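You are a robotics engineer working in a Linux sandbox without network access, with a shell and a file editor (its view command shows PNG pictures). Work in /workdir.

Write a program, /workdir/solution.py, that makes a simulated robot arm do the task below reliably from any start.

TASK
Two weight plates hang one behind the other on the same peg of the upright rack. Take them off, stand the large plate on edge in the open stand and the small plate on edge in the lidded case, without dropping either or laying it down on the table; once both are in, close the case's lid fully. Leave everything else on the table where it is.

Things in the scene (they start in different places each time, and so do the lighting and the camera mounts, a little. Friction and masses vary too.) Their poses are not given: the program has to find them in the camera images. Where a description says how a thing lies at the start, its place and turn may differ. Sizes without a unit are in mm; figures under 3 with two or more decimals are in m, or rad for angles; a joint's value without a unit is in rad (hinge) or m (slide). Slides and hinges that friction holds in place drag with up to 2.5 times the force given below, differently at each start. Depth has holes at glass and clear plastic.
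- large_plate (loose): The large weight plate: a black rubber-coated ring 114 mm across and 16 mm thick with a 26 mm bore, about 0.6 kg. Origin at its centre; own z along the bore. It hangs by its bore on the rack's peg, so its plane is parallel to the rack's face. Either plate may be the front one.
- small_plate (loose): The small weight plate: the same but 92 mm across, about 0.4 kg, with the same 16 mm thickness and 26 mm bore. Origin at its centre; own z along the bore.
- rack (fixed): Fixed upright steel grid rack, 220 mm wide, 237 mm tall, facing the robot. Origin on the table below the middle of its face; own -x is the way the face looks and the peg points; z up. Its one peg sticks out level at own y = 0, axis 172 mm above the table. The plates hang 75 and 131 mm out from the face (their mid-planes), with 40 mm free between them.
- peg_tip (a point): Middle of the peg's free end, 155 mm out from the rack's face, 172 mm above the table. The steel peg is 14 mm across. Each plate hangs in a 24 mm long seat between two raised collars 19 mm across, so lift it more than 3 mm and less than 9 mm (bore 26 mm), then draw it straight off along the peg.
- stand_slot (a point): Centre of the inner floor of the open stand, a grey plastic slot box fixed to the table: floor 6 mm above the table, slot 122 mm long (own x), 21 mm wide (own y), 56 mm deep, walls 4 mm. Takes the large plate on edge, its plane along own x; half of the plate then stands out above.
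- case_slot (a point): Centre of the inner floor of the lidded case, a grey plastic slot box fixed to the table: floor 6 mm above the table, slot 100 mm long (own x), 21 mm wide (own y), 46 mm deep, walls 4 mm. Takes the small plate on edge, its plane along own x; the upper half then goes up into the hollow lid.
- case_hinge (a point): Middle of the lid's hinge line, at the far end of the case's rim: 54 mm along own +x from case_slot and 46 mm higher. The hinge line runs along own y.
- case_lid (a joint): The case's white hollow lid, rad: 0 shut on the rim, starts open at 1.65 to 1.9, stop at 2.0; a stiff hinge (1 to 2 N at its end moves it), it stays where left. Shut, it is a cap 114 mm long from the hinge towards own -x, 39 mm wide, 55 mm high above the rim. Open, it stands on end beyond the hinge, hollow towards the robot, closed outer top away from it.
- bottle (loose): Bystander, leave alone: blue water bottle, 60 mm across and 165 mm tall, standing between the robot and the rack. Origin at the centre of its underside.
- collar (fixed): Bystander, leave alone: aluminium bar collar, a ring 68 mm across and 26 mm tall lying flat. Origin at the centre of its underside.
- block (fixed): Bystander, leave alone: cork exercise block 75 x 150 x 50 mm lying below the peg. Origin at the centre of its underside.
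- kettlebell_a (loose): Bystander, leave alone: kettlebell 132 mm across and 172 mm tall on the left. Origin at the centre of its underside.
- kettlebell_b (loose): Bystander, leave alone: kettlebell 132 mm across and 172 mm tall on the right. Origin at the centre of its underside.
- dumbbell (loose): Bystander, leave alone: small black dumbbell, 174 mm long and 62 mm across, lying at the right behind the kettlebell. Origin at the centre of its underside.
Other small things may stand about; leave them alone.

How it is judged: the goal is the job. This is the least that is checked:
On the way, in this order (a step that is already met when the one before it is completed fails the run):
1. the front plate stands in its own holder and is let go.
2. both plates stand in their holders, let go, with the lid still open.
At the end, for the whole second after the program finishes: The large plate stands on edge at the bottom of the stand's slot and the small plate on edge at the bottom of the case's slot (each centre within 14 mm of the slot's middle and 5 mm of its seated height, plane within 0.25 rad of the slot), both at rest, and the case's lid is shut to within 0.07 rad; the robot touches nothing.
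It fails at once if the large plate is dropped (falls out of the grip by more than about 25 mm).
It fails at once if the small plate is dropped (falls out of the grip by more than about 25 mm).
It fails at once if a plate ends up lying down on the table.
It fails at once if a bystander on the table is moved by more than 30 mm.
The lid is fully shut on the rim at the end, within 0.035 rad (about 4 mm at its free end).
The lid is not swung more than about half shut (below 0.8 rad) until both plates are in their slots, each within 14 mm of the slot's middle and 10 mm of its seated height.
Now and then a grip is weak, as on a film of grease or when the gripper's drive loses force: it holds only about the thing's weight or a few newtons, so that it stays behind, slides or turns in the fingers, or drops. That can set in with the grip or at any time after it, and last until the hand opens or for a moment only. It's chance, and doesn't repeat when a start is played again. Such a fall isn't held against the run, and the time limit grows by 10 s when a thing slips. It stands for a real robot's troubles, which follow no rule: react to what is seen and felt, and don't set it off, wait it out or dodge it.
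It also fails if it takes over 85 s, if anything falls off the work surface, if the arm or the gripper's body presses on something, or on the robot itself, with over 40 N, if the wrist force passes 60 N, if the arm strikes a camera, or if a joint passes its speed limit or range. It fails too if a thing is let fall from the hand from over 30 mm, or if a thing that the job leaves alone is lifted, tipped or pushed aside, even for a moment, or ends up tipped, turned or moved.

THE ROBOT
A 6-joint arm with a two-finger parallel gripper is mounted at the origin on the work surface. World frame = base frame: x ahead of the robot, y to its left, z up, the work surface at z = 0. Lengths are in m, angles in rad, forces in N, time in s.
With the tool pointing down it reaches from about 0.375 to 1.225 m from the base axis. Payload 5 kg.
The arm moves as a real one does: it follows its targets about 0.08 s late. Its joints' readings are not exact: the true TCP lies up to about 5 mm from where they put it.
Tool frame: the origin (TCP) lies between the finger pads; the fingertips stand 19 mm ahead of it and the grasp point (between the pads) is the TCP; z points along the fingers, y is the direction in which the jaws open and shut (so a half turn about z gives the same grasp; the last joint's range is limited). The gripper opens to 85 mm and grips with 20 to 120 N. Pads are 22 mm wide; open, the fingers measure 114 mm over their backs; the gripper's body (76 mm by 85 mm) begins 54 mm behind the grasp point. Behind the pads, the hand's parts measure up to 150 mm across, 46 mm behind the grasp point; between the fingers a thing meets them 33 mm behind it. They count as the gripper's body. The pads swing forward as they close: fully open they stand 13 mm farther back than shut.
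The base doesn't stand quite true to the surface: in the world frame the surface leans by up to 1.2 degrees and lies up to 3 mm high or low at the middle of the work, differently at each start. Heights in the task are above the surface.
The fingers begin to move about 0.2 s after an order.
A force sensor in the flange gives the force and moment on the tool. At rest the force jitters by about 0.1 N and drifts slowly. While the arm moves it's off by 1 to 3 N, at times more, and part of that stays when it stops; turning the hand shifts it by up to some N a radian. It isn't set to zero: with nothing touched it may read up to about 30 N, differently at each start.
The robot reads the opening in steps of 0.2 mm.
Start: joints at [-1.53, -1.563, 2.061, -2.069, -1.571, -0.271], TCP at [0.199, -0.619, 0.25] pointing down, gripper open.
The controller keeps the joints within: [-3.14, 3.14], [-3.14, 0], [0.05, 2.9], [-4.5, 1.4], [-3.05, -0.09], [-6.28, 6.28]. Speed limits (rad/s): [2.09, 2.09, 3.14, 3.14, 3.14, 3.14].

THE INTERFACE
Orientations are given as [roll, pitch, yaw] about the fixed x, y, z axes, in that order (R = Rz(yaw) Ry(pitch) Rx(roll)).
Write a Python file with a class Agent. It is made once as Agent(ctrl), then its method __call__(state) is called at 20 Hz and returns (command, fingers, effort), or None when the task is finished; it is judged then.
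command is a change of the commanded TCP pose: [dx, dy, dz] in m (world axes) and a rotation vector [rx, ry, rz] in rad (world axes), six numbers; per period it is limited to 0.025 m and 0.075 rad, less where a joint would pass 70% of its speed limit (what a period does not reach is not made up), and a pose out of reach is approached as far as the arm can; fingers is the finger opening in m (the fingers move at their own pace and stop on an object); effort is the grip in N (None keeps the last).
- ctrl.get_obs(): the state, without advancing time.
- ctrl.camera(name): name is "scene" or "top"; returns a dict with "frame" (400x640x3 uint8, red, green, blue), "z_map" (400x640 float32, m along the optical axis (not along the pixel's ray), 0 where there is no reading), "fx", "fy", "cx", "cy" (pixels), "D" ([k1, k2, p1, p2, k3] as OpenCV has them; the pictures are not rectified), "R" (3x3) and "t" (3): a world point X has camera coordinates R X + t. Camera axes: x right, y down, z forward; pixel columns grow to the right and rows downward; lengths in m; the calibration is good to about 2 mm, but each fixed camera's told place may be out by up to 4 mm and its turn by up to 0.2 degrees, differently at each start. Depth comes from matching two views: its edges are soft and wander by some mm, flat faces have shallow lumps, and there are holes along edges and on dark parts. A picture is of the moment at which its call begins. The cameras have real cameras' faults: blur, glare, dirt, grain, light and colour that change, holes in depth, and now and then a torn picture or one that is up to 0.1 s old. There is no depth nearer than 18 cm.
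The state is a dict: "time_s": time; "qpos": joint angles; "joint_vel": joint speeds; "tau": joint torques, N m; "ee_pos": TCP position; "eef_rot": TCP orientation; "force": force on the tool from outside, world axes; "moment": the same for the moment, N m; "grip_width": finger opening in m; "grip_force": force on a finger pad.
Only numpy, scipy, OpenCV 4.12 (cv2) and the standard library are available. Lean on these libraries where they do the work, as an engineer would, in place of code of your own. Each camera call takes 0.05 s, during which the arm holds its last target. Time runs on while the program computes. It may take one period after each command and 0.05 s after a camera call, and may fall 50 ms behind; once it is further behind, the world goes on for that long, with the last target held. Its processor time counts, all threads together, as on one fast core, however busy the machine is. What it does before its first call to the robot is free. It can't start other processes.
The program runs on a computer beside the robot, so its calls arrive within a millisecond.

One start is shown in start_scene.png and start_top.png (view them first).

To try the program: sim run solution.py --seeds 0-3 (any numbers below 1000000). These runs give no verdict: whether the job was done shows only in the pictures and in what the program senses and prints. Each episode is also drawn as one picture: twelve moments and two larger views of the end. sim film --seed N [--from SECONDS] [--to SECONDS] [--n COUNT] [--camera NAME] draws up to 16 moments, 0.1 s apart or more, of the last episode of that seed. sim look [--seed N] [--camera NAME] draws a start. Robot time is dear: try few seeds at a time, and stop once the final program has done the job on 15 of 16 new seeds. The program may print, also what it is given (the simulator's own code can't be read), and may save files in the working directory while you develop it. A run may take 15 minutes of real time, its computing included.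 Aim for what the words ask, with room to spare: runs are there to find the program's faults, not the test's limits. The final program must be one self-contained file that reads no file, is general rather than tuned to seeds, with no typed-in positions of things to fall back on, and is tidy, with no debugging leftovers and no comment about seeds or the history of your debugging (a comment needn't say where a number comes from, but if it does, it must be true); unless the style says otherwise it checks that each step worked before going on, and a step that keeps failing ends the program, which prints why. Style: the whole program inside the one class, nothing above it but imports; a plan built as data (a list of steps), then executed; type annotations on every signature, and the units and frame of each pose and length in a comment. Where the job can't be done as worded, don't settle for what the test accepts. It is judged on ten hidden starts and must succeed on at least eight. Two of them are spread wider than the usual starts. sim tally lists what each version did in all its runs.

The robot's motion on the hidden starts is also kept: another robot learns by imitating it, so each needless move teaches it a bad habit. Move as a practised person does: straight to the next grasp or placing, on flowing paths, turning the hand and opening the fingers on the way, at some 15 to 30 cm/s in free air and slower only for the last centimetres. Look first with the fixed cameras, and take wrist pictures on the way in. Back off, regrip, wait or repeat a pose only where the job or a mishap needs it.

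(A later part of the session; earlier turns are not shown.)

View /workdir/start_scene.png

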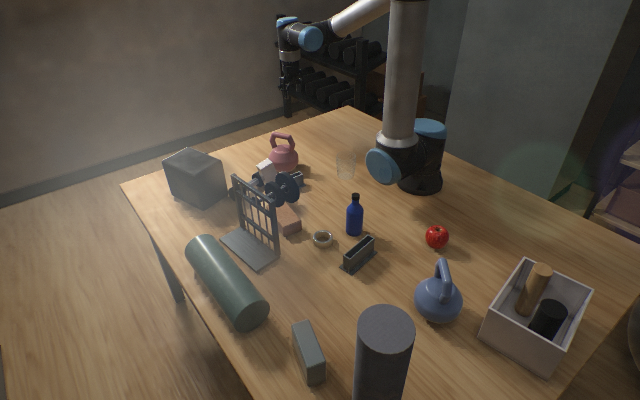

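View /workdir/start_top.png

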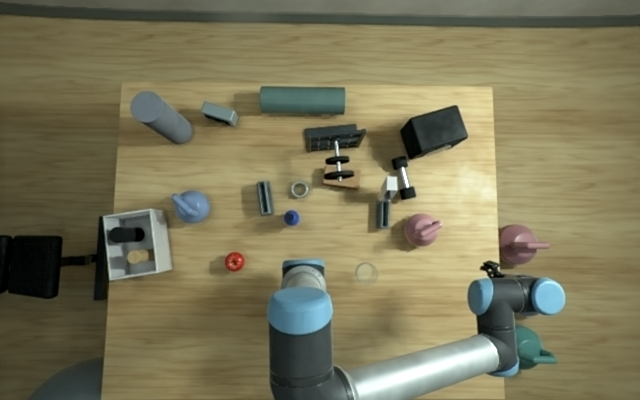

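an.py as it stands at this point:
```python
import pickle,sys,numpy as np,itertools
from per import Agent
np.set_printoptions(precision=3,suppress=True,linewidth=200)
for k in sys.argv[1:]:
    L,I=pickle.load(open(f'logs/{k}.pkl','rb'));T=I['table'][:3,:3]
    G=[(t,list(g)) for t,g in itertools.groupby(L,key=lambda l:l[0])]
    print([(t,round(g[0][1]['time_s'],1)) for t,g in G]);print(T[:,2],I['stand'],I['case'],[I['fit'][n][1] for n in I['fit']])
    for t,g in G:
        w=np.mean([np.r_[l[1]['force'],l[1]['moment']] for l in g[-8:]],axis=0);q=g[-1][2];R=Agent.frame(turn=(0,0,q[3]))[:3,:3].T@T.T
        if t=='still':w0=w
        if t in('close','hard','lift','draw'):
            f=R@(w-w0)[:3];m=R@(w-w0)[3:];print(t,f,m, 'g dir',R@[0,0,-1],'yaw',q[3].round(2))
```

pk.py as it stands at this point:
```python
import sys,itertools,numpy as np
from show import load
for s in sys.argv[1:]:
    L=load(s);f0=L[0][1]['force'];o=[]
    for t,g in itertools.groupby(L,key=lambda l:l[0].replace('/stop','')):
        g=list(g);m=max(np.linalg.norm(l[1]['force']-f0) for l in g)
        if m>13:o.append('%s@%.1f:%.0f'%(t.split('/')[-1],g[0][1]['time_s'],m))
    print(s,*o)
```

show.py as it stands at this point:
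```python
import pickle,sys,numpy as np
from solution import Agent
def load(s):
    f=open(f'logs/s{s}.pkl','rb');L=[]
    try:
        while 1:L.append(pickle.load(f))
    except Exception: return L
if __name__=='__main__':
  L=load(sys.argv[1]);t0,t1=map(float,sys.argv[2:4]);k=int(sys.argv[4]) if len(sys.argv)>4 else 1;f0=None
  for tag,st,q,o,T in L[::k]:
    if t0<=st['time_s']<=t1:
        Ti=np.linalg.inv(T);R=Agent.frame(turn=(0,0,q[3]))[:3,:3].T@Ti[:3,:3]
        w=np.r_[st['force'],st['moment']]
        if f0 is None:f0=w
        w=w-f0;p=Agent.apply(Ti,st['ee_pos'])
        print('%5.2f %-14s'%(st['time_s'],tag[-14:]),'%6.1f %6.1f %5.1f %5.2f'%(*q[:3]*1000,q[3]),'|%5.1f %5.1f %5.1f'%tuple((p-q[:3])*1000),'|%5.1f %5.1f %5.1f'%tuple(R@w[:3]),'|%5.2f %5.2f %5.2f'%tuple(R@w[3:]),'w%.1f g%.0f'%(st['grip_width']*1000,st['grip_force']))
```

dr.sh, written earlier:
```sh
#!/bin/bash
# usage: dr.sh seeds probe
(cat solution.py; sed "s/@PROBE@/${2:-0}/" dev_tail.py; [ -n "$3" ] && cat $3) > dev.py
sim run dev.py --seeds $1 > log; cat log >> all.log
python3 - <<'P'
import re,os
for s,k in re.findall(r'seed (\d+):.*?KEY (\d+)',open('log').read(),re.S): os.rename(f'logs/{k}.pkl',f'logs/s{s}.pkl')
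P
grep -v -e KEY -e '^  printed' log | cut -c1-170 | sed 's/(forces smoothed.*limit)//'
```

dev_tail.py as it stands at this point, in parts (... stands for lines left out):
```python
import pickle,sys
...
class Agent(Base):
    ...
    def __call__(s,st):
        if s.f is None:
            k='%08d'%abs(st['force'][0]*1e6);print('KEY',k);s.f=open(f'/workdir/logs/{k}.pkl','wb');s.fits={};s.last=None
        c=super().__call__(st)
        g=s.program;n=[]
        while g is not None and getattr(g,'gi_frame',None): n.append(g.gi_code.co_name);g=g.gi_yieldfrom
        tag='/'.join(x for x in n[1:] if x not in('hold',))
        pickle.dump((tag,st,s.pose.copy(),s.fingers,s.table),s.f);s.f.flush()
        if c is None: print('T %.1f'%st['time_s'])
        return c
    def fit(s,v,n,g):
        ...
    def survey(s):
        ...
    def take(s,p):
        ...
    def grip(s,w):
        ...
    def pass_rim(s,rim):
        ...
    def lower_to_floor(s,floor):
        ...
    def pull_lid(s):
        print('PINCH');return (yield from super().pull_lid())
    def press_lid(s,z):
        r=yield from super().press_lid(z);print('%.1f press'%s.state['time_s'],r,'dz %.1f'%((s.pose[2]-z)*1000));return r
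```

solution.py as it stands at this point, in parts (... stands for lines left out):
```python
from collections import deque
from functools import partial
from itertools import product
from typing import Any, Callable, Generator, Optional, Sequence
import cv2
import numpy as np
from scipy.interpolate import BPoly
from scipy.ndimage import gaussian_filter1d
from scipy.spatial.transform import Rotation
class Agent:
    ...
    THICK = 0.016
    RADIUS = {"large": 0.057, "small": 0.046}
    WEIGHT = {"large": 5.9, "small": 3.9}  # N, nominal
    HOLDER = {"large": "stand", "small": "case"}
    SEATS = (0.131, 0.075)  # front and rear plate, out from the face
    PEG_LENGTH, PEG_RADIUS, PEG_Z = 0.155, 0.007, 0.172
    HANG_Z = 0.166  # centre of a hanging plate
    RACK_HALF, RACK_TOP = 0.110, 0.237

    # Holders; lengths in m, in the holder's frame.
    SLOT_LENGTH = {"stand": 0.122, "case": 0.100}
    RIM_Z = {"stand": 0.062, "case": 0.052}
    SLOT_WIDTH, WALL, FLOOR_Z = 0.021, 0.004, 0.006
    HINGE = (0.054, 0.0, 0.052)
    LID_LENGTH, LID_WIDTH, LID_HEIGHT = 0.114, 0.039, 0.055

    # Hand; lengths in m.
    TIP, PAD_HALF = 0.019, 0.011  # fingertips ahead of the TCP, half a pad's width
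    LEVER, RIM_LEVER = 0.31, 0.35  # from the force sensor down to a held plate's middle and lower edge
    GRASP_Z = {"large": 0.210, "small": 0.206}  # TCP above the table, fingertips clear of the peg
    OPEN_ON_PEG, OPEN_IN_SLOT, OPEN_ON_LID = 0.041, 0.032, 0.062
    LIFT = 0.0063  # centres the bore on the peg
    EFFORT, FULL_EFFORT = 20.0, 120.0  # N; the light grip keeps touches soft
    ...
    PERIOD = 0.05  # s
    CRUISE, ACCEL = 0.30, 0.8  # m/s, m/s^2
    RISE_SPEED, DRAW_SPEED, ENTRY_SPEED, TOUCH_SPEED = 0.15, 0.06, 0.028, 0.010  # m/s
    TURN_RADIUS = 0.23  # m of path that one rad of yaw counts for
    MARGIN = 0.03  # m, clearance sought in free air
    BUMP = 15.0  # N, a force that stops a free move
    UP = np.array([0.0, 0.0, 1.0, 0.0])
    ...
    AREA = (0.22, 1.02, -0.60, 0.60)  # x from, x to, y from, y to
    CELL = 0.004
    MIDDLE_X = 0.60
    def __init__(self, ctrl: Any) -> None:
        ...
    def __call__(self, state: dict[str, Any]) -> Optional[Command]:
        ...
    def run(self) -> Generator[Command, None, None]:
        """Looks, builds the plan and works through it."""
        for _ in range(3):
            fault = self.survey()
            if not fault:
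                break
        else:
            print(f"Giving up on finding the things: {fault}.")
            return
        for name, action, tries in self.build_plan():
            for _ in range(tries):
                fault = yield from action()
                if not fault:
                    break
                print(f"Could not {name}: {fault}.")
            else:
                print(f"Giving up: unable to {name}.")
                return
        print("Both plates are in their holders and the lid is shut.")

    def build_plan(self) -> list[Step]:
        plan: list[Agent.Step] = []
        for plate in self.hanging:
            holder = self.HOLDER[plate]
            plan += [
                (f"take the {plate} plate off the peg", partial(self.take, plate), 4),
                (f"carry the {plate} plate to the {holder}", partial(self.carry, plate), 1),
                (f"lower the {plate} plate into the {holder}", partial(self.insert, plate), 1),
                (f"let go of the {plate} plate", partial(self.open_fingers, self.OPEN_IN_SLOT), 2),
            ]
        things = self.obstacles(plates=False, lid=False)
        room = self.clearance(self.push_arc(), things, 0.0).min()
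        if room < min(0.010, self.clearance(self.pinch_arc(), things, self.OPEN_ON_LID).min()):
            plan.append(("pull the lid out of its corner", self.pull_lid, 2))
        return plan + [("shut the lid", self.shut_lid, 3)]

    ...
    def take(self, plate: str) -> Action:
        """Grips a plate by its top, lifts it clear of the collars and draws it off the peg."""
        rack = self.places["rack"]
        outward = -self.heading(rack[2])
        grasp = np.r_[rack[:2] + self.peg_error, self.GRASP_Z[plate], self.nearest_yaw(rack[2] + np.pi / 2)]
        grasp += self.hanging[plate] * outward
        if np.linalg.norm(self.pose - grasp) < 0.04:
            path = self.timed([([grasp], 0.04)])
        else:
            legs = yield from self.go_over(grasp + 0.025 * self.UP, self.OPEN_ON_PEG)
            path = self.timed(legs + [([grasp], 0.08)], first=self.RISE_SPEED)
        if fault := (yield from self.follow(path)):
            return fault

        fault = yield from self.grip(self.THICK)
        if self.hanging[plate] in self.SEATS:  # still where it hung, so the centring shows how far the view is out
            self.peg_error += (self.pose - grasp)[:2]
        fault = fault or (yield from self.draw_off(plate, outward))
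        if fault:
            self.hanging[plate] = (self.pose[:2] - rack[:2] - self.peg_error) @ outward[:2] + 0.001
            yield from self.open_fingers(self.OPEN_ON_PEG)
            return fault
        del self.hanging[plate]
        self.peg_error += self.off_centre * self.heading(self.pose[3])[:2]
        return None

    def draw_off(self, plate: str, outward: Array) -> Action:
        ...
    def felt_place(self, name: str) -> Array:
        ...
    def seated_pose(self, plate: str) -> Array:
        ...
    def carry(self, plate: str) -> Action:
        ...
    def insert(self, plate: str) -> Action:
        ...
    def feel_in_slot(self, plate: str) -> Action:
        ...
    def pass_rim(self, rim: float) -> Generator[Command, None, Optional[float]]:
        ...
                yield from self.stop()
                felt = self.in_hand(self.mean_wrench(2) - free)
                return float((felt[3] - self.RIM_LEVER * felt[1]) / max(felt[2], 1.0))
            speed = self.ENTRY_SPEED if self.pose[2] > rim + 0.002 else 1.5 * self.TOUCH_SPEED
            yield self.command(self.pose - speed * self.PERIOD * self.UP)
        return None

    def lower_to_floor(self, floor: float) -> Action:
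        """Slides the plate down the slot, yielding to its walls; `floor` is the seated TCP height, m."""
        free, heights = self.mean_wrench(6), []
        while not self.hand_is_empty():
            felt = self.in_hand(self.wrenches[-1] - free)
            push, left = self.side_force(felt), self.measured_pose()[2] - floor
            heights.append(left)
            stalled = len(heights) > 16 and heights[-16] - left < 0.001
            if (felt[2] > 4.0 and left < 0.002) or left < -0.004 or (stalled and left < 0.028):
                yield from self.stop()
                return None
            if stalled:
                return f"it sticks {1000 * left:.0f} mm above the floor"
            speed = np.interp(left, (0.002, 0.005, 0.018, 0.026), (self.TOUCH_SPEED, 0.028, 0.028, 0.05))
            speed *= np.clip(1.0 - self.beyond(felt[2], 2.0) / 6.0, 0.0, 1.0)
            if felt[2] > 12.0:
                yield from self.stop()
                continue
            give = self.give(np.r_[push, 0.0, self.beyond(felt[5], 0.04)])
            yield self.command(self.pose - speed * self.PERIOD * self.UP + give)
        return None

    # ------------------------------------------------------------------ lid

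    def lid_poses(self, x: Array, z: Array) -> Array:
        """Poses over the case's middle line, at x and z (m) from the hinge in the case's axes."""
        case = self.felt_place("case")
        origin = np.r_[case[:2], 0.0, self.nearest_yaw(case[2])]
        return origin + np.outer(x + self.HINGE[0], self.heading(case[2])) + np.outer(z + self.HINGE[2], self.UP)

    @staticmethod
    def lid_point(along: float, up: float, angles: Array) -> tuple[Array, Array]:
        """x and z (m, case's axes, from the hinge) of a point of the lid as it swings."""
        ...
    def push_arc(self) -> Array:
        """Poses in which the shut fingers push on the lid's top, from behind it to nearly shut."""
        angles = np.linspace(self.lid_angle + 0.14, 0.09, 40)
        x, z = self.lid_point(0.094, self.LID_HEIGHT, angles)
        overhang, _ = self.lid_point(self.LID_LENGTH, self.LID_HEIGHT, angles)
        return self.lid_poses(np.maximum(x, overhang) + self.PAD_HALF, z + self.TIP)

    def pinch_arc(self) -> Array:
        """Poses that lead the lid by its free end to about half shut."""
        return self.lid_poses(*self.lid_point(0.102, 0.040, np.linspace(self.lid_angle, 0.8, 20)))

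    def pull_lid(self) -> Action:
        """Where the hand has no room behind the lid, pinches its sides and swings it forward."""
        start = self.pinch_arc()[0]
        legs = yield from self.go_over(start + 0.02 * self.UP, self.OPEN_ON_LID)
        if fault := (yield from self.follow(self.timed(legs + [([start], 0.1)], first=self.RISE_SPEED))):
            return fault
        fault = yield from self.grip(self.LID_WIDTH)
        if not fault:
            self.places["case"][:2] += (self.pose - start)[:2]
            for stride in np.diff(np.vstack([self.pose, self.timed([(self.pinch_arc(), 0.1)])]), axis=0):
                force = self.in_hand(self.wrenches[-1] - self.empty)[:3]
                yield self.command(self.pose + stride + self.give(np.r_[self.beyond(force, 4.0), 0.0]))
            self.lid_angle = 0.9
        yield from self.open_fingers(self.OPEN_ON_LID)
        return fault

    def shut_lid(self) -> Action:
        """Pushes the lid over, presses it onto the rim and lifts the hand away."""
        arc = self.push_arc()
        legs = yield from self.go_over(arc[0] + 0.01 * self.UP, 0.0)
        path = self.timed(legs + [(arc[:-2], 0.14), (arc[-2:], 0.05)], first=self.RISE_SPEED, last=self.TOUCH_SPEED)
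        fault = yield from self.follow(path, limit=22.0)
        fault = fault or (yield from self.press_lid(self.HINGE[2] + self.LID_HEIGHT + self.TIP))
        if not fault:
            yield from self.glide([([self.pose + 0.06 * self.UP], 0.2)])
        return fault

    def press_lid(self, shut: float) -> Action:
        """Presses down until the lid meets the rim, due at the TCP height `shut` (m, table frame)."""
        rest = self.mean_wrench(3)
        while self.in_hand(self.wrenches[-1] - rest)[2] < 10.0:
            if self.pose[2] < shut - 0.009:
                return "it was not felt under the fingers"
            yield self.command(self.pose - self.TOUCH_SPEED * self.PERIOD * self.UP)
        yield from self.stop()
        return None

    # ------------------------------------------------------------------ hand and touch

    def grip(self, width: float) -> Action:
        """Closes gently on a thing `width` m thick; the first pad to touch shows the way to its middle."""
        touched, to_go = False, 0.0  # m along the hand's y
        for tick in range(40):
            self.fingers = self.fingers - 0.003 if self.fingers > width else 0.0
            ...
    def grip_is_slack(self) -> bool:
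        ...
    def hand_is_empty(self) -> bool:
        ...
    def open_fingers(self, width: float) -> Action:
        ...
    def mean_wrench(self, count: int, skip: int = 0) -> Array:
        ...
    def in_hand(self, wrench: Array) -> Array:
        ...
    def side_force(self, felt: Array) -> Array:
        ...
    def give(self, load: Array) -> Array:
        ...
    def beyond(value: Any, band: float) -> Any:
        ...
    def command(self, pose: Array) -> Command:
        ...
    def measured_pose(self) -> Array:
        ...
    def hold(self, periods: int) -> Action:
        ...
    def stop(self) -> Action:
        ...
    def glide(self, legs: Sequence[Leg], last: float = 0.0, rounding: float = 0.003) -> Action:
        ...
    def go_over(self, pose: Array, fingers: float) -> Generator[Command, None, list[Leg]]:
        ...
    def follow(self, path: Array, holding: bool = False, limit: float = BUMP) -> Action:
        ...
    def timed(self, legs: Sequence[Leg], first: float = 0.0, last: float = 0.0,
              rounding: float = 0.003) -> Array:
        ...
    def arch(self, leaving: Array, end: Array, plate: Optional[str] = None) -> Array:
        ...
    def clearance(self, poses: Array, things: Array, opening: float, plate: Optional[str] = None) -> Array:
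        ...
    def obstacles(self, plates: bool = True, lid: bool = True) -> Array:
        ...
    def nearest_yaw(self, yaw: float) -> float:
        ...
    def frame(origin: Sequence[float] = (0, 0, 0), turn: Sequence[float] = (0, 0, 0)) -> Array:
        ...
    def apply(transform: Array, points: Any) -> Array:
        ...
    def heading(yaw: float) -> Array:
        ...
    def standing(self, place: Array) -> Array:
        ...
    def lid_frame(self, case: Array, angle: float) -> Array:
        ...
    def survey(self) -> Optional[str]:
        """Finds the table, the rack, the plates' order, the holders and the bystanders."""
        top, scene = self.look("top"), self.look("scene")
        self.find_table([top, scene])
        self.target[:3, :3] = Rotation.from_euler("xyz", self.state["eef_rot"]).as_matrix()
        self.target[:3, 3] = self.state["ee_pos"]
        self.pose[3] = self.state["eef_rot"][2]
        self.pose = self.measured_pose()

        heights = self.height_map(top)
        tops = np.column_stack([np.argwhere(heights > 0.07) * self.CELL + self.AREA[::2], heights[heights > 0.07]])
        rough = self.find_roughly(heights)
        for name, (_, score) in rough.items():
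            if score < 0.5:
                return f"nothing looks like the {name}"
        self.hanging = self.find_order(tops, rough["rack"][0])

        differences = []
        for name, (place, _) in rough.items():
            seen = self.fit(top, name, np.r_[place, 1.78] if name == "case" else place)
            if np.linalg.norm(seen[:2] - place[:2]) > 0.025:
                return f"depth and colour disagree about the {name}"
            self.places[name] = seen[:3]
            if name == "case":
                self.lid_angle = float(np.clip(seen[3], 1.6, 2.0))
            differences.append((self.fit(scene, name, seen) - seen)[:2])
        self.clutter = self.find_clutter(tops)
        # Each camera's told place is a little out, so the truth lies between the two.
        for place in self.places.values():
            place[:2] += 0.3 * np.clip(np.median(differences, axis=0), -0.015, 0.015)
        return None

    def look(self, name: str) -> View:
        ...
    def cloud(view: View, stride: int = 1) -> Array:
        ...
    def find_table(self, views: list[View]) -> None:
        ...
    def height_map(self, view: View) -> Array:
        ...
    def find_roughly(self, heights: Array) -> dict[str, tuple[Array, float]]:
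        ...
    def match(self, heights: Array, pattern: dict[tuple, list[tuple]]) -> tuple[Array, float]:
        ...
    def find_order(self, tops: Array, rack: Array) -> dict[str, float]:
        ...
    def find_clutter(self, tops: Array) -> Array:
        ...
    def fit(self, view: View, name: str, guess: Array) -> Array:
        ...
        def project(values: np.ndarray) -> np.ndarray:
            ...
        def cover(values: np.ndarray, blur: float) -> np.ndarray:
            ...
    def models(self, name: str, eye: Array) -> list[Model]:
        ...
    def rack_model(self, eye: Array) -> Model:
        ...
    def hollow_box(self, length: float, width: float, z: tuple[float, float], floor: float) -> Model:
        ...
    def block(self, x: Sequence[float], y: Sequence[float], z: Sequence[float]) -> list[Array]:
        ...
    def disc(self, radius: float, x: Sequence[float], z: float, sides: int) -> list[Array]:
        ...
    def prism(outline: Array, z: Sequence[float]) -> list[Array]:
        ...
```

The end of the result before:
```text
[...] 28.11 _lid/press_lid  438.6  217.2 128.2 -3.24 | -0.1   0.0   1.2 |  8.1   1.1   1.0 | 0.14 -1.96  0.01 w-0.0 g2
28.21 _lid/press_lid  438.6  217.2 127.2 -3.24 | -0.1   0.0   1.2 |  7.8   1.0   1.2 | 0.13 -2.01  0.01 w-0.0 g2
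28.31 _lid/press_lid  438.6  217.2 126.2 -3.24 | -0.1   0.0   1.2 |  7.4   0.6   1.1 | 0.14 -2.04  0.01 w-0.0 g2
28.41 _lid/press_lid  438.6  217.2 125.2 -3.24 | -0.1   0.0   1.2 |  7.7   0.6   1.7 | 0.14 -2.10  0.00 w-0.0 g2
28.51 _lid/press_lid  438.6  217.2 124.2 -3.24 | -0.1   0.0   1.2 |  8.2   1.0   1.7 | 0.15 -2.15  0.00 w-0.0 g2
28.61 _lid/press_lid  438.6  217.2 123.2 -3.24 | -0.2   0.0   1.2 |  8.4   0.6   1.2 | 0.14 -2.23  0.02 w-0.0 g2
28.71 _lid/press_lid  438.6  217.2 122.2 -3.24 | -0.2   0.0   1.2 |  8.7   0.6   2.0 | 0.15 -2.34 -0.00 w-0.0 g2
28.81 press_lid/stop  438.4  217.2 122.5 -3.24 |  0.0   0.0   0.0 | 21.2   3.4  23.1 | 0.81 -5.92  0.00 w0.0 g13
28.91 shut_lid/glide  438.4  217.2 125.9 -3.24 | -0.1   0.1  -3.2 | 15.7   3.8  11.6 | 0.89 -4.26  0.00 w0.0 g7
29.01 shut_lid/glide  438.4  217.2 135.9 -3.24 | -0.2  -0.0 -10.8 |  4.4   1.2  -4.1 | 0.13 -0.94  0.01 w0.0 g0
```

```bash
cd /workdir; cat > ed.py <<'E'
s=open('solution.py').read()
def rep(a,b):
    global s
    assert s.count(a)==1,(s.count(a),a); s=s.replace(a,b)
def span(a,b,t):
    global s
    i=s.index(a);j=s.index(b);s=s[:i]+t+s[j:]
def save(): open('solution.py','w').write(s)
E
python3 - <<'E'
from ed import *
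span("    def lower_to_floor","    # ------------------------------------------------------------------ lid",'''    def lower_to_floor(self, floor: float) -> Action:
        """Slides the plate down the slot, yielding to its walls; `floor` is the seated TCP height, m."""
        free, gaps = self.mean_wrench(6), []
        dodge = None  # m still to go along the hand's x, away from an end wall
        while not self.hand_is_empty():
            felt = self.in_hand(self.wrenches[-1] - free)
            push, gap = self.side_force(felt), self.measured_pose()[2] - floor
            gaps.append(gap)
            stalled = len(gaps) > 16 and gaps[-16] - gap < 0.001
            # A plate that has slid in the fingers meets the floor early.
            if (felt[2] > 4.0 and gap < 0.002) or gap < -0.004 or (stalled and gap < 0.034):
                yield from self.stop()
                return None
            if stalled:
                return f"it sticks {1000 * gap:.0f} mm above the floor"
            if dodge is None and abs(push[0]) > 1.5:
                dodge = np.copysign(0.003, push[0])
            stride = np.clip(dodge or 0.0, -0.001, 0.001)
            dodge = dodge and dodge - stride
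            speed = np.interp(gap, (0.002, 0.005, 0.018, 0.026), (self.TOUCH_SPEED, *[self.ENTRY_SPEED] * 2, 0.05))
            speed *= np.clip(1.0 - self.beyond(felt[2], 2.0) / 6.0, 0.0, 1.0)
            pose = self.pose - speed * self.PERIOD * self.UP + stride * self.heading(self.pose[3])
            if felt[2] > 12.0:
                pose[2] = max(pose[2], floor + gap)
            yield self.command(pose + self.give(np.r_[push, 0.0, self.beyond(felt[5], 0.04)]))
        return None

''')
span("    def press_lid","    # ------------------------------------------------------------------ hand and touch",'''    def press_lid(self, arc: Array) -> Action:
        """Goes on slowly from the end of `arc` until the lid is felt to meet the rim."""
        onward = (arc[-1] - arc[-2]) / np.linalg.norm(arc[-1] - arc[-2])
        shut = self.HINGE[2] + self.LID_HEIGHT + self.TIP  # TCP height, m, table frame
        swinging = self.mean_wrench(3)
        while self.in_hand(self.wrenches[-1] - swinging)[2] < 9.0:
            if self.pose[2] < shut - 0.009:
                return "it was not felt under the fingers"
            yield self.command(self.pose + self.TOUCH_SPEED * self.PERIOD * onward)
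        yield from self.stop()
        return None

''')
rep("self.press_lid(self.HINGE[2] + self.LID_HEIGHT + self.TIP)","self.press_lid(arc)")
rep("0.14, 0.09, 40)","0.14, 0.07, 40)")
rep('''        if np.linalg.norm(self.pose - grasp) < 0.04:
            path''','''        regrip = np.linalg.norm(self.pose - grasp) < 0.04
        if regrip:
            path''')
rep("        if self.hanging[plate] in self.SEATS:  # still where it hung, so the centring shows how far the view is out\n","        if not regrip:  # the plate was in its seat, so the centring shows how far the view is out\n")
rep(" @ outward[:2] + 0.001"," @ outward[:2]")
rep('else 0.6)','else 0.7)')
save()
E
sed -i 's/def press_lid(s,z):/def press_lid(s,a):\n        z=.126/; s/super().press_lid(z)/super().press_lid(a)/' dev_tail.py; ./dr.sh 20-29; cp log log_d; python3 pk.py $(seq 20 29)
```

```text
seed 20: ran (28.47 s, 0.62 s of it while the program computed)
  peaks : {'wrist_N': 17.75, 'joint_speed': 0.42}
    ['large', 'small'] shift [-0.4 -0.4] lid 1.83
      centring -0.5 None
    6.5 take large None d -6.4 peg [-2.4  6. ]
    9.3 RIM side -9.9 dz -1.6
    11.4 floor None moved [-0.2  0.2] yaw 0.000 left -1.0
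      centring -0.7 None
    17.3 take small None d 0.4 peg [-3.   5.4]
    21.8 floor None moved [-0.2  0. ] yaw 0.000 left -0.6
    26.6 press None dz -0.1
    Both plates are in their holders and the lid is shut.
    T 27.2
seed 21: ran (32.72 s, 0.68 s of it while the program computed)
  peaks : {'wrist_N': 22.11, 'joint_speed': 0.4}
    ['small', 'large'] shift [-1.3 -0.8] lid 1.71
      centring -4.0 None
    6.6 take small None d 3.7 peg [-4.7 -2.8]
    10.7 floor None moved [ 0. -0.] yaw 0.000 left 0.0
      centring 0.0 None
    15.2 take large it slipped or caught on the peg d 3.7 peg [-4.7 -2.8]
    Could not take the large plate off the peg: it slipped or caught on the peg.
      centring -0.4 None
    17.0 take large it does not hang free in the fingers (1.6 N) d 3.7 peg [-4.7 -2.8]
    Could not take the large plate off the peg: it does not hang free in the fingers (1.6 N).
      centring 0.0 None
    20.1 take large None d -1.4 peg [-4.4 -1.5]
    24.9 floor None moved [0.2 0. ] yaw 0.000 left -1.5
    30.8 press None dz -2.6
    Both plates are in their holders and the lid is shut.
    T 31.4
seed 22: ran (29.71 s, 0.71 s of it while the program computed)
  peaks : {'wrist_N': 16.44, 'joint_speed': 0.31}
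    ['small', 'large'] shift [-0.4  2.3] lid 1.82
      centring -0.7 None
    6.7 take small None d -0.9 peg [-0.7  0.9]
    11.1 floor None moved [ 0.1 -0.1] yaw 0.000 left -0.6
      centring -0.6 None
    17.2 take large None d 0.4 peg [-1.3  0.5]
    21.8 floor None moved [-0.5 -0.2] yaw 0.000 left -1.2
    27.8 press None dz -4.5
    Both plates are in their holders and the lid is shut.
    T 28.4
seed 23: ran (28.07 s, 0.62 s of it while the program computed)
  peaks : {'wrist_N': 17.35, 'joint_speed': 0.3}
    ['small', 'large'] shift [-0.7  0.2] lid 1.82
      centring -0.8 None
    6.4 take small None d -1.6 peg [-0.9  1.6]
    10.7 floor None moved [-0.2 -0. ] yaw 0.000 left -0.6
      centring 0.0 None
    16.7 take large None d -1.2 peg [-1.   2.8]
    21.1 floor None moved [ 0.3 -0.5] yaw 0.000 left -0.7
    26.2 press None dz 1.4
    Both plates are in their holders and the lid is shut.
    T 26.8
seed 24: ran (30.92 s, 0.62 s of it while the program computed)
  peaks : {'wrist_N': 19.11, 'joint_speed': 0.46}
    ['large', 'small'] shift [ 0.  -1.7] lid 1.67
      centring 0.0 None
    6.3 take large None d 1.8 peg [ 0.6 -1.7]
    10.8 floor None moved [-0.1  0.1] yaw 0.000 left -0.9
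      centring 0.0 None
    16.7 take small None d -2.5 peg [-0.2  0.6]
    19.6 RIM side 3.8 dz -1.5
    21.6 floor None moved [-0.2 -0. ] yaw 0.000 left -0.8
    PINCH
      centring 1.0 None
    29.0 press None dz -0.1
    Both plates are in their holders and the lid is shut.
    T 29.6
seed 25: ran (28.57 s, 0.57 s of it while the program computed)
  peaks : {'wrist_N': 17.67, 'joint_speed': 0.46}
    ['small', 'large'] shift [0.3 0.1] lid 1.72
      centring -0.1 None
    6.2 take small None d -2.0 peg [-0.5  2. ]
    10.6 floor None moved [-0.1  0. ] yaw 0.000 left 0.0
      centring -0.1 None
    16.6 take large None d 2.5 peg [-0.1 -0.5]
    20.9 floor None moved [-0.3  0.3] yaw 0.000 left -1.2
    26.7 press None dz -2.3
    Both plates are in their holders and the lid is shut.
    T 27.3
seed 26: ran (29.15 s, 0.65 s of it while the program computed)
  peaks : {'wrist_N': 21.33, 'joint_speed': 0.45}
    ['large', 'small'] shift [2.3 2.2] lid 1.85
      centring 0.0 None
    6.0 take large None d -1.2 peg [-0.2  1.2]
    11.2 floor None moved [-0.2 -0.1] yaw 0.000 left -2.0
      centring 0.0 None
    17.6 take small None d 1.4 peg [ 0.  -0.1]
    21.9 floor None moved [-0.1  0.2] yaw 0.000 left -1.2
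    27.2 press None dz -3.6
    Both plates are in their holders and the lid is shut.
    T 27.9
seed 27: ran (27.5 s, 0.65 s of it while the program computed)
  peaks : {'wrist_N': 17.51, 'joint_speed': 0.45}
    ['large', 'small'] shift [0.  1.9] lid 1.76
      centring -2.6 None
    6.4 take large None d -3.8 peg [-2.2  4.1]
    10.9 floor None moved [-0.2  0.2] yaw 0.000 left -0.6
      centring 0.0 None
    16.9 take small None d -0.0 peg [-2.2  4.1]
    21.2 floor None moved [ 0.2 -0. ] yaw 0.000 left -0.6
    25.6 press None dz 2.1
    Both plates are in their holders and the lid is shut.
    T 26.2
seed 28: ran (32.2 s, 0.6 s of it while the program computed)
  peaks : {'wrist_N': 21.6, 'joint_speed': 0.45}
    ['small', 'large'] shift [ 0.6 -0.1] lid 1.65
      centring -1.0 None
    6.3 take small None d 3.6 peg [-1.3 -3.5]
    11.0 floor None moved [0.4 0.1] yaw 0.000 left -0.2
      centring 0.0 None
    15.8 take large it does not hang free in the fingers (2.8 N) d 3.6 peg [-1.3 -3.5]
    Could not take the large plate off the peg: it does not hang free in the fingers (2.8 N).
      centring 0.0 None
    17.6 take large it does not hang free in the fingers (2.5 N) d 3.6 peg [-1.3 -3.5]
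    Could not take the large plate off the peg: it does not hang free in the fingers (2.5 N).
      centring 0.0 None
    20.7 take large None d 0.4 peg [-1.4 -4. ]
    25.0 floor None moved [ 0.1 -0.3] yaw 0.000 left -1.1
    30.3 press None dz 1.7
    Both plates are in their holders and the lid is shut.
    T 30.9
seed 29: ran (28.04 s, 0.59 s of it while the program computed)
  peaks : {'wrist_N': 18.79, 'joint_speed': 0.43}
    ['large', 'small'] shift [ 0.7 -0.2] lid 1.83
      centring -2.0 None
    6.5 take large None d 0.2 peg [-1.9  0.7]
    10.7 floor None moved [0.6 0. ] yaw 0.000 left -0.3
      centring 0.0 None
    16.5 take small None d -0.3 peg [-1.8  0.9]
    21.2 floor None moved [ 3.6 -0.3] yaw 0.001 left -1.0
    26.1 press None dz -0.8
    Both plates are in their holders and the lid is shut.
    T 26.7
seed 20 drawn, picture: /workdir/pics/film_51_20.png
seed 21 drawn, picture: /workdir/pics/film_51_21.png
seed 22 drawn, picture: /workdir/pics/film_51_22.png
seed 23 drawn, picture: /workdir/pics/film_51_23.png
seed 24 drawn, picture: /workdir/pics/film_51_24.png
seed 25 drawn, picture: /workdir/pics/film_51_25.png
seed 26 drawn, picture: /workdir/pics/film_51_26.png
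seed 27 drawn, picture: /workdir/pics/film_51_27.png
seed 28 drawn, picture: /workdir/pics/film_51_28.png
seed 29 drawn, picture: /workdir/pics/film_51_29.png
10 run
20 glide@9.3:14 open_fingers@11.4:13 lower_to_floor@20.4:14 open_fingers@21.8:19 follow@22.4:15 press_lid@25.6:20 glide@26.6:24
21 open_fingers@10.7:16 press_lid@29.5:19 glide@30.8:24
22 open_fingers@11.1:16 press_lid@26.3:14 glide@27.8:19
23 lower_to_floor@9.4:13 open_fingers@10.7:19 follow@16.7:14 pass_rim@18.6:14 lower_to_floor@19.5:13 open_fingers@21.1:15 follow@21.7:15 press_lid@25.4:22 glide@26.2:26
24 lower_to_floor@9.2:13 open_fingers@10.8:20 glide@19.6:15 open_fingers@21.6:17 grip@23.6:15 pull_lid@24.3:13 press_lid@28.1:14 glide@29.0:18
25 open_fingers@10.6:14 press_lid@25.4:16 glide@26.7:20
26 lower_to_floor@9.5:14 open_fingers@11.2:26 press_lid@25.9:18 glide@27.2:23
27 open_fingers@10.9:17 open_fingers@21.2:18 press_lid@24.9:18 glide@25.6:22
28 open_fingers@25.0:21 press_lid@29.6:21 glide@30.3:25
29 follow@6.5:15 pass_rim@8.3:15 lower_to_floor@9.2:14 open_fingers@10.7:16 follow@16.5:15 pass_rim@18.8:14 lower_to_floor@19.7:28 open_fingers@21.2:14 glide@21.5:14 follow@21.8:16 press_lid@25.1:19 glide@26.1:22
```

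```bash
cd /workdir; python3 - <<'E'
from ed import *
rep("partial(self.take, plate), 4)","partial(self.take, plate), 6)")
rep('''        self.peg_error += self.off_centre * self.heading(self.pose[3])[:2]
''','''        taken = len(self.SEATS) - len(self.hanging)
        self.peg_error += self.off_centre * self.heading(self.pose[3])[:2] / taken  # a running mean
''')
rep('''            differences.append((self.fit(scene, name, seen) - seen)[:2])
''','''            difference = self.fit(scene, name, seen) - seen
            if np.linalg.norm(difference[:2]) < 0.018 and abs(difference[2]) < 0.04:  # else hidden from the scene camera
                differences.append(difference[:2])
''')
rep('''        for place in self.places.values():
            place[:2] += 0.3 * np.clip(np.median(differences, axis=0), -0.015, 0.015)
''','''        if differences:
            for place in self.places.values():
                place[:2] += np.median(differences, axis=0) * (0.5, 0.3)
''')
rep('''        if not fault:
            self.places["case"][:2] += (self.pose - start)[:2]
            for stride in np.diff(np.vstack([self.pose, self.timed([(self.pinch_arc(), 0.1)])]), axis=0):
                force = self.in_hand(self.wrenches[-1] - self.empty)[:3]
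                yield self.command(self.pose + stride + self.give(np.r_[self.beyond(force, 4.0), 0.0]))
            self.lid_angle = 0.9
        yield from self.open_fingers(self.OPEN_ON_LID)
        return fault
''','''        self.places["case"][:2] += (self.pose - start)[:2]
        fault = fault or (yield from self.lead_lid())
        yield from self.open_fingers(self.OPEN_ON_LID)
        return fault

    def lead_lid(self) -> Action:
        """Swings the pinched lid, yielding to its hinge, and keeps track of how far open it may still be."""
        strides = np.diff(np.vstack([self.pose, self.timed([(self.pinch_arc(), 0.1)])]), axis=0)
        for stride, angle in zip(strides, np.linspace(self.lid_angle, self.HALF_SHUT, len(strides))):
            force = self.in_hand(self.wrenches[-1] - self.empty)[:3]
            if self.state["grip_width"] < self.LID_WIDTH - 0.006 or np.linalg.norm(force) > 30.0:
                yield from self.stop()
                return "it does not follow the fingers"
            self.lid_angle = min(self.lid_angle, angle + 0.4)  # it can lag this much between the pads
            yield self.command(self.pose + stride + self.give(np.r_[self.beyond(force, 4.0), 0.0]))
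        return None
''')
rep("np.linspace(self.lid_angle, 0.8, 20)","np.linspace(self.lid_angle, self.HALF_SHUT, 20)")
rep('''0.114, 0.039, 0.055
''','''0.114, 0.039, 0.055
    HALF_SHUT = 0.8  # rad
''')
rep("self.pull_lid, 2)","self.pull_lid, 3)")
save()
s=open('dev_tail.py').read()
s=s.replace("        if c is None: print('T %.1f'%st['time_s'])","""        if len(s.clutter):
            held=s.cur if s.fingers==0 and ('carry' in tag or 'insert' in tag or 'draw' in tag) else None
            s.gap=min(s.gap,(s.clearance(s.measured_pose()[None],s.clutter,st['grip_width'],held)[0],tag[-25:]))
        if c is None:
            v=s.look('scene');g=np.r_[s.fits['case'][1][:3],0.03];print('T %.1f'%st['time_s'],'clutter gap %.0f'%(s.gap[0]*1000),s.gap[1],'lid seen',(Base.fit(s,v,'case',g)-g+[0,0,0,.03]).round(3))""").replace("    f=None","    f=None;gap=(9,'');cur=None")
open('dev_tail.py','w').write(s)
E
cat > inj1.py <<'E'
    def seated_pose(s,p):
        q=super().seated_pose(p)
        return q+(.007*s.heading(q[3]+np.pi/2)-.013*s.UP if p=='large' else .007*s.heading(q[3])-.015*s.UP+np.array([0,0,0,.05]))
E
cat > inj2.py <<'E'
    def pass_rim(s,rim):
        if s.cur=='large':
            s.fingers=.022;yield from s.hold(3);s.fingers=0.
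        return (yield from super().pass_rim(rim))
    def feel_in_slot(s,p):
        r=yield from super().feel_in_slot(p);print('feel',r);return r
E
./dr.sh 4,7 0 inj1.py; python3 pk.py 4 7;  ./dr.sh 1 0 inj2.py
```

```text
seed 4: ran (29.22 s, 0.68 s of it while the program computed)
  peaks : {'wrist_N': 27.07, 'joint_speed': 0.44}
    ['large', 'small'] shift [-3.9 -1.5] lid 1.82
      centring 1.6 None
    6.9 take large None d -4.0 peg [2.4 3.6]
    9.7 RIM side 3.3 dz 12.1
    11.8 floor None moved [-0.1 -0. ] yaw 0.000 left 1.4
      centring 0.6 None
    18.1 take small None d 1.2 peg [2.9 2.9]
    22.4 floor None moved [1.  0.3] yaw 0.000 left 13.9
    27.2 press None dz 0.0
    Both plates are in their holders and the lid is shut.
    T 27.8 clutter gap 39 open_fingers lid seen [-0.001 -0.     0.016  0.02 ]
seed 7: ran (33.23 s, 0.68 s of it while the program computed)
  peaks : {'wrist_N': 28.49, 'joint_speed': 0.44}
    ['large', 'small'] shift [-5.2  0.1] lid 1.88
      centring 0.0 None
    6.6 take large it slipped or caught on the peg d 0.0 peg [0. 0.]
    Could not take the large plate off the peg: it slipped or caught on the peg.
      centring 1.4 None
    8.4 take large it does not hang free in the fingers (2.0 N) d 0.0 peg [0. 0.]
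    Could not take the large plate off the peg: it does not hang free in the fingers (2.0 N).
      centring 0.0 None
    10.5 take large None d -1.3 peg [0.6 1.2]
    13.0 RIM side 8.1 dz 12.1
    13.4 RIM side -21.4 dz 1.0
    14.0 RIM side -0.7 dz 1.0
    16.4 floor None moved [ 0. -0.] yaw 0.000 left 1.4
      centring 0.0 None
    22.2 take small None d -0.8 peg [0.7 1.5]
    26.4 floor None moved [-3.2 -0.5] yaw -0.006 left 14.2
    31.2 press None dz 0.5
    Both plates are in their holders and the lid is shut.
    T 31.8 clutter gap 62 shut_lid/go_over/glide lid seen [-0.001 -0.     0.013  0.017]
seed 4 drawn, picture: /workdir/pics/film_53_4.png
seed 7 drawn, picture: /workdir/pics/film_53_7.png
2 run
4 pass_rim@9.4:17 glide@9.7:27 lower_to_floor@10.4:25 open_fingers@11.8:25 lower_to_floor@20.9:30 glide@27.2:15
7 draw_off@5.8:20 open_fingers@6.2:23 glide@9.3:14 pass_rim@12.7:21 glide@13.0:24 glide@13.4:16 glide@14.0:17 lower_to_floor@15.0:23 open_fingers@16.4:23 lower_to_floor@24.8:37 press_lid@30.3:17 glide@31.2:21
seed 1: ran (34.82 s, 0.77 s of it while the program computed)
  peaks : {'wrist_N': 25.23, 'joint_speed': 0.43}
    ['small', 'large'] shift [ 3.6 -1.5] lid 1.69
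      centring -2.2 None
    6.6 take small None d 2.2 peg [-1.2 -2.9]
    11.4 floor None moved [-2.2  0.1] yaw 0.000 left 2.6
      centring -0.6 None
    17.1 take large None d -0.2 peg [-1.8 -3. ]
    19.7 floor None moved [0. 0.] yaw 0.000 left 59.0
      centring 0.4 None
    feel None
    PINCH
      centring 0.0 None
    32.8 press None dz -3.5
    Both plates are in their holders and the lid is shut.
    T 33.4 clutter gap 49 ll_lid/pull_lid/grip/grip lid seen [-0.001  0.     0.009 -0.   ]
seed 1 drawn, picture: /workdir/pics/film_54_1.png
1 run
```

```bash
cd /workdir; python3 show.py 1 10.0 11.5; echo;  python3 show.py 4 26.0 27.4; python3 - <<'E'
from show import load
import numpy as np,cv2
L=load(27);t=np.array([l[1]['time_s'] for l in L]);P=np.array([l[1]['ee_pos'] for l in L]);v=np.linalg.norm(np.diff(P,axis=0),axis=1)/np.diff(t)
im=np.full((900,1500,3),255,np.uint8)
def pl(x,y,c):cv2.polylines(im,[np.c_[x,y].astype(np.int32)],False,c,1,cv2.LINE_AA)
pl(t[1:]*55,880-v*800,(200,0,0));pl(t*55,880-np.array([l[1]['grip_width'] for l in L])*2000,(0,150,0))
for k in(0,.15,.3):pl([0,1500],[880-k*800]*2,(200,200,200))
pl(450-P[:,1]*650*1.0,550-P[:,2]*1300,(0,0,200));pl(1100-P[:,1]*600,600-P[:,0]*800,(0,0,0))
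cv2.imwrite('v.png',im)
E
```

View /workdir/v.png

```text
10.02 lower_to_floor  436.3  252.0 109.6 -0.12 | -0.3  -0.0   5.1 |  0.0   0.0   0.0 | 0.00  0.00  0.00 w15.4 g22
10.07 lower_to_floor  436.3  252.0 107.8 -0.12 | -0.3  -0.0   4.5 |  0.7  -0.3   0.2 |-0.01 -0.01 -0.01 w15.4 g22
10.12 lower_to_floor  436.3  252.0 106.4 -0.12 | -0.3  -0.1   3.7 |  0.3  -0.8   0.7 |-0.01 -0.00 -0.01 w15.4 g22
10.17 lower_to_floor  436.3  252.0 105.0 -0.12 | -0.3  -0.1   3.2 | -0.1  -0.2   1.1 |-0.01  0.00 -0.01 w15.4 g22
10.22 lower_to_floor  436.3  252.0 103.6 -0.12 | -0.3  -0.1   3.1 |  0.6  -0.9   0.8 |-0.01  0.01 -0.00 w15.4 g22
10.27 lower_to_floor  436.3  252.0 102.2 -0.12 | -0.3  -0.1   3.0 |  0.7  -0.8   0.9 |-0.01 -0.01 -0.00 w15.4 g22
10.32 lower_to_floor  436.3  252.0 100.8 -0.12 | -0.3  -0.0   3.1 |  0.7  -0.9   0.5 |-0.00 -0.00 -0.00 w15.4 g22
10.37 lower_to_floor  436.3  252.0  99.4 -0.12 | -0.3  -0.0   3.1 |  0.2  -0.7   0.7 |-0.00 -0.01 -0.00 w15.4 g22
10.42 lower_to_floor  436.3  252.0  98.0 -0.12 | -0.3  -0.0   3.1 | -0.1  -0.5   0.3 |-0.01 -0.01 -0.01 w15.4 g22
10.47 lower_to_floor  436.3  252.0  96.6 -0.12 | -0.3  -0.0   3.1 |  0.2  -0.5   0.6 |-0.00 -0.01 -0.00 w15.4 g22
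10.52 lower_to_floor  436.3  252.0  95.2 -0.12 | -0.3  -0.0   3.1 |  0.5  -0.9   0.4 |-0.01 -0.01 -0.00 w15.4 g22
10.57 lower_to_floor  436.3  252.0  93.9 -0.12 | -0.3  -0.0   3.1 |  0.0  -0.2  -0.1 | 0.00 -0.00 -0.00 w15.4 g22
10.62 lower_to_floor  436.3  252.0  92.9 -0.12 | -0.3  -0.0   2.6 |  0.7  -0.3   0.0 |-0.00 -0.01  0.00 w15.4 g22
10.67 lower_to_floor  435.2  252.1  94.6 -0.12 |  1.4  -0.1   0.0 | -6.3  -2.2  34.5 |-0.54  1.90 -0.01 w15.4 g26
10.72 lower_to_floor  434.1  252.2  94.6 -0.12 |  3.2  -0.0  -0.1 | -3.8  -2.0  29.3 |-0.57  1.35 -0.03 w15.4 g25
10.77 lower_to_floor  433.1  252.3  94.1 -0.12 |  3.2  -0.1   0.7 |  0.9  -0.8   4.0 |-0.17 -0.47 -0.02 w15.4 g22
10.82 lower_to_floor  433.2  252.3  93.6 -0.12 |  1.8  -0.1   1.2 |  1.1   0.1   4.4 | 0.02 -0.65 -0.00 w15.4 g22
10.87 lower_to_floor  433.2  252.3  93.6 -0.12 |  0.9   0.0   1.0 |  2.9  -0.8  10.8 |-0.17 -1.24  0.01 w15.4 g23
10.92 lower_to_floor  433.3  252.3  94.5 -0.12 |  0.8   0.1   0.0 |  3.2  -1.1  16.3 |-0.35 -1.06  0.01 w15.4 g24
10.97 lower_to_floor  433.4  252.2  94.6 -0.12 |  0.9   0.1   0.0 |  3.0  -1.1  12.8 |-0.32 -0.94  0.02 w15.4 g23
11.02 lower_to_floor  433.4  252.2  94.0 -0.12 |  0.5   0.1   0.7 |  1.6  -0.3   3.7 | 0.03 -0.59 -0.00 w15.4 g22
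11.07 lower_to_floor  433.4  252.2  93.7 -0.12 |  0.3   0.0   1.0 |  1.3  -0.1   5.5 | 0.05 -0.54 -0.00 w15.4 g23
11.12 lower_to_floor  433.4  252.2  94.6 -0.12 |  0.5   0.0   0.0 |  0.1  -0.8  15.3 |-0.17 -0.01 -0.00 w15.4 g24
11.17 lower_to_floor  433.4  252.2  94.6 -0.12 |  0.8   0.1   0.0 | -0.7  -1.3  16.7 |-0.30  0.36 -0.01 w15.4 g24
11.22 lower_to_floor  433.4  252.2  94.2 -0.12 |  0.5   0.1   0.6 |  0.9  -0.4   4.8 |-0.08 -0.28 -0.01 w15.4 g22
11.27 lower_to_floor  433.5  252.2  93.7 -0.12 |  0.3   0.0   1.0 |  1.5  -0.4   4.8 | 0.03 -0.55 -0.00 w15.4 g23
11.32 lower_to_floor  433.5  252.2  94.6 -0.12 |  0.4   0.1   0.0 |  0.1  -0.3  13.6 |-0.14 -0.10 -0.01 w15.4 g24
11.37 _to_floor/stop  434.1  252.3  94.6 -0.12 |  0.0   0.0   0.0 | -0.7  -1.1  16.2 |-0.28  0.31 -0.00 w15.4 g24
11.42 open_fingers    434.1  252.3  94.6 -0.12 | -0.2  -0.0   0.1 |  0.3  -0.7   5.1 |-0.10 -0.15 -0.00 w15.4 g23
11.47 open_fingers    434.1  252.3  94.6 -0.12 | -0.0  -0.0   0.2 |  0.7  -0.9   5.5 |-0.15 -0.09 -0.00 w15.4 g23

26.02 hut_lid/follow  462.0  292.2 137.6 -2.91 |  4.2   1.0   5.3 |  0.0   0.0   0.0 | 0.00  0.00  0.00 w-0.0 g1
26.07 hut_lid/follow  460.5  291.8 135.6 -2.91 |  3.5   0.8   4.7 |  0.4  -0.5  -0.5 |-0.02  0.05 -0.01 w-0.0 g1
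26.12 hut_lid/follow  459.1  291.5 133.6 -2.91 |  3.4   0.8   4.7 |  0.4  -0.5   1.1 |-0.03  0.06  0.00 w-0.0 g1
26.18 hut_lid/follow  458.3  291.3 132.4 -2.91 |  2.8   0.7   4.0 | -0.1  -0.4   0.7 |-0.04  0.07  0.00 w0.0 g1
26.23 _lid/press_lid  458.0  291.2 132.0 -2.91 |  1.7   0.4   2.4 |  0.8  -0.5  -0.2 |-0.02  0.06 -0.00 w-0.0 g1
26.27 _lid/press_lid  457.7  291.1 131.6 -2.91 |  0.9   0.2   1.4 |  0.3  -0.3  -1.1 | 0.01  0.06  0.00 w-0.0 g1
26.32 _lid/press_lid  457.4  291.1 131.2 -2.91 |  0.6   0.1   0.9 |  0.9  -0.2  -0.6 | 0.02  0.04  0.00 w-0.0 g1
26.38 _lid/press_lid  457.1  291.0 130.8 -2.91 |  0.6   0.1   0.9 |  0.7  -0.6  -0.3 |-0.00  0.08 -0.01 w-0.0 g1
26.43 _lid/press_lid  456.8  290.9 130.4 -2.91 |  0.6   0.1   0.9 |  0.4  -0.4  -0.2 |-0.01  0.05  0.00 w0.0 g1
26.48 _lid/press_lid  456.5  290.9 130.0 -2.91 |  0.6   0.1   1.0 |  0.5  -0.6  -0.2 |-0.01  0.06  0.00 w-0.0 g1
26.52 _lid/press_lid  456.3  290.8 129.6 -2.91 |  0.7   0.1   1.0 |  0.5  -0.0  -0.3 | 0.00  0.05 -0.01 w-0.0 g1
26.57 _lid/press_lid  456.0  290.7 129.2 -2.91 |  0.7   0.1   1.0 |  0.0   0.1  -0.1 | 0.02  0.07 -0.00 w-0.0 g1
26.62 _lid/press_lid  455.7  290.6 128.8 -2.91 |  0.7   0.1   1.0 |  0.0  -0.2   0.2 | 0.02  0.09 -0.00 w-0.0 g1
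26.68 _lid/press_lid  455.4  290.6 128.4 -2.91 |  0.7   0.1   1.0 | -0.4  -0.2  -0.2 | 0.03  0.12  0.00 w-0.0 g1
26.73 _lid/press_lid  455.1  290.5 128.0 -2.91 |  0.7   0.1   1.0 | -0.0  -0.2   0.0 | 0.04  0.17  0.00 w-0.0 g0
26.77 _lid/press_lid  454.8  290.4 127.6 -2.91 |  0.7   0.1   1.0 | -0.4  -0.2  -0.5 | 0.04  0.21 -0.00 w-0.0 g0
26.82 _lid/press_lid  454.6  290.4 127.2 -2.91 |  0.7   0.1   1.0 | -0.6  -0.3  -0.6 | 0.04  0.28  0.01 w0.0 g0
26.88 _lid/press_lid  454.3  290.3 126.8 -2.91 |  0.7   0.1   1.0 | -0.6  -0.8  -0.4 | 0.05  0.34  0.00 w0.0 g0
26.93 _lid/press_lid  454.0  290.2 126.4 -2.91 |  0.7   0.1   1.0 | -0.9  -0.6  -0.5 |-0.00  0.41  0.01 w0.0 g0
26.98 _lid/press_lid  453.7  290.2 125.9 -2.91 |  0.7   0.2   1.0 | -1.1  -0.8  -0.8 |-0.04  0.44 -0.00 w0.0 g0
27.02 _lid/press_lid  453.4  290.1 125.5 -2.91 |  0.7   0.2   1.0 | -0.8  -0.6  -0.9 |-0.06  0.45  0.01 w0.0 g0
27.07 _lid/press_lid  453.1  290.0 125.1 -2.91 |  0.7   0.2   1.0 | -1.5  -0.9   2.3 |-0.06  0.71  0.00 w0.0 g2
27.12 press_lid/stop  453.8  290.2 126.0 -2.91 |  0.0   0.0   0.0 |  1.6  -0.7  10.1 | 0.00 -0.32  0.00 w0.0 g6
27.18 shut_lid/glide  453.8  290.2 126.9 -2.91 |  0.0   0.0  -0.9 |  3.2  -0.6  12.8 | 0.06 -0.76 -0.00 w0.0 g7
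27.23 shut_lid/glide  453.8  290.2 129.4 -2.91 |  0.0   0.0  -3.2 |  0.3  -0.7   0.6 |-0.03  0.04  0.00 w0.0 g1
27.27 shut_lid/glide  453.8  290.2 133.6 -2.91 | -0.0  -0.0  -6.8 | -0.6  -0.8  -1.7 |-0.10  0.38 -0.00 w0.0 g0
27.32 shut_lid/glide  453.8  290.2 139.4 -2.91 | -0.1  -0.1 -10.9 | -1.6  -1.2  -2.3 |-0.10  0.39  0.00 w0.0 g0
27.38 shut_lid/glide  453.8  290.2 147.0 -2.91 | -0.2  -0.1 -15.0 | -1.3  -1.1  -3.2 |-0.09  0.38 -0.00 w0.0 g0
```

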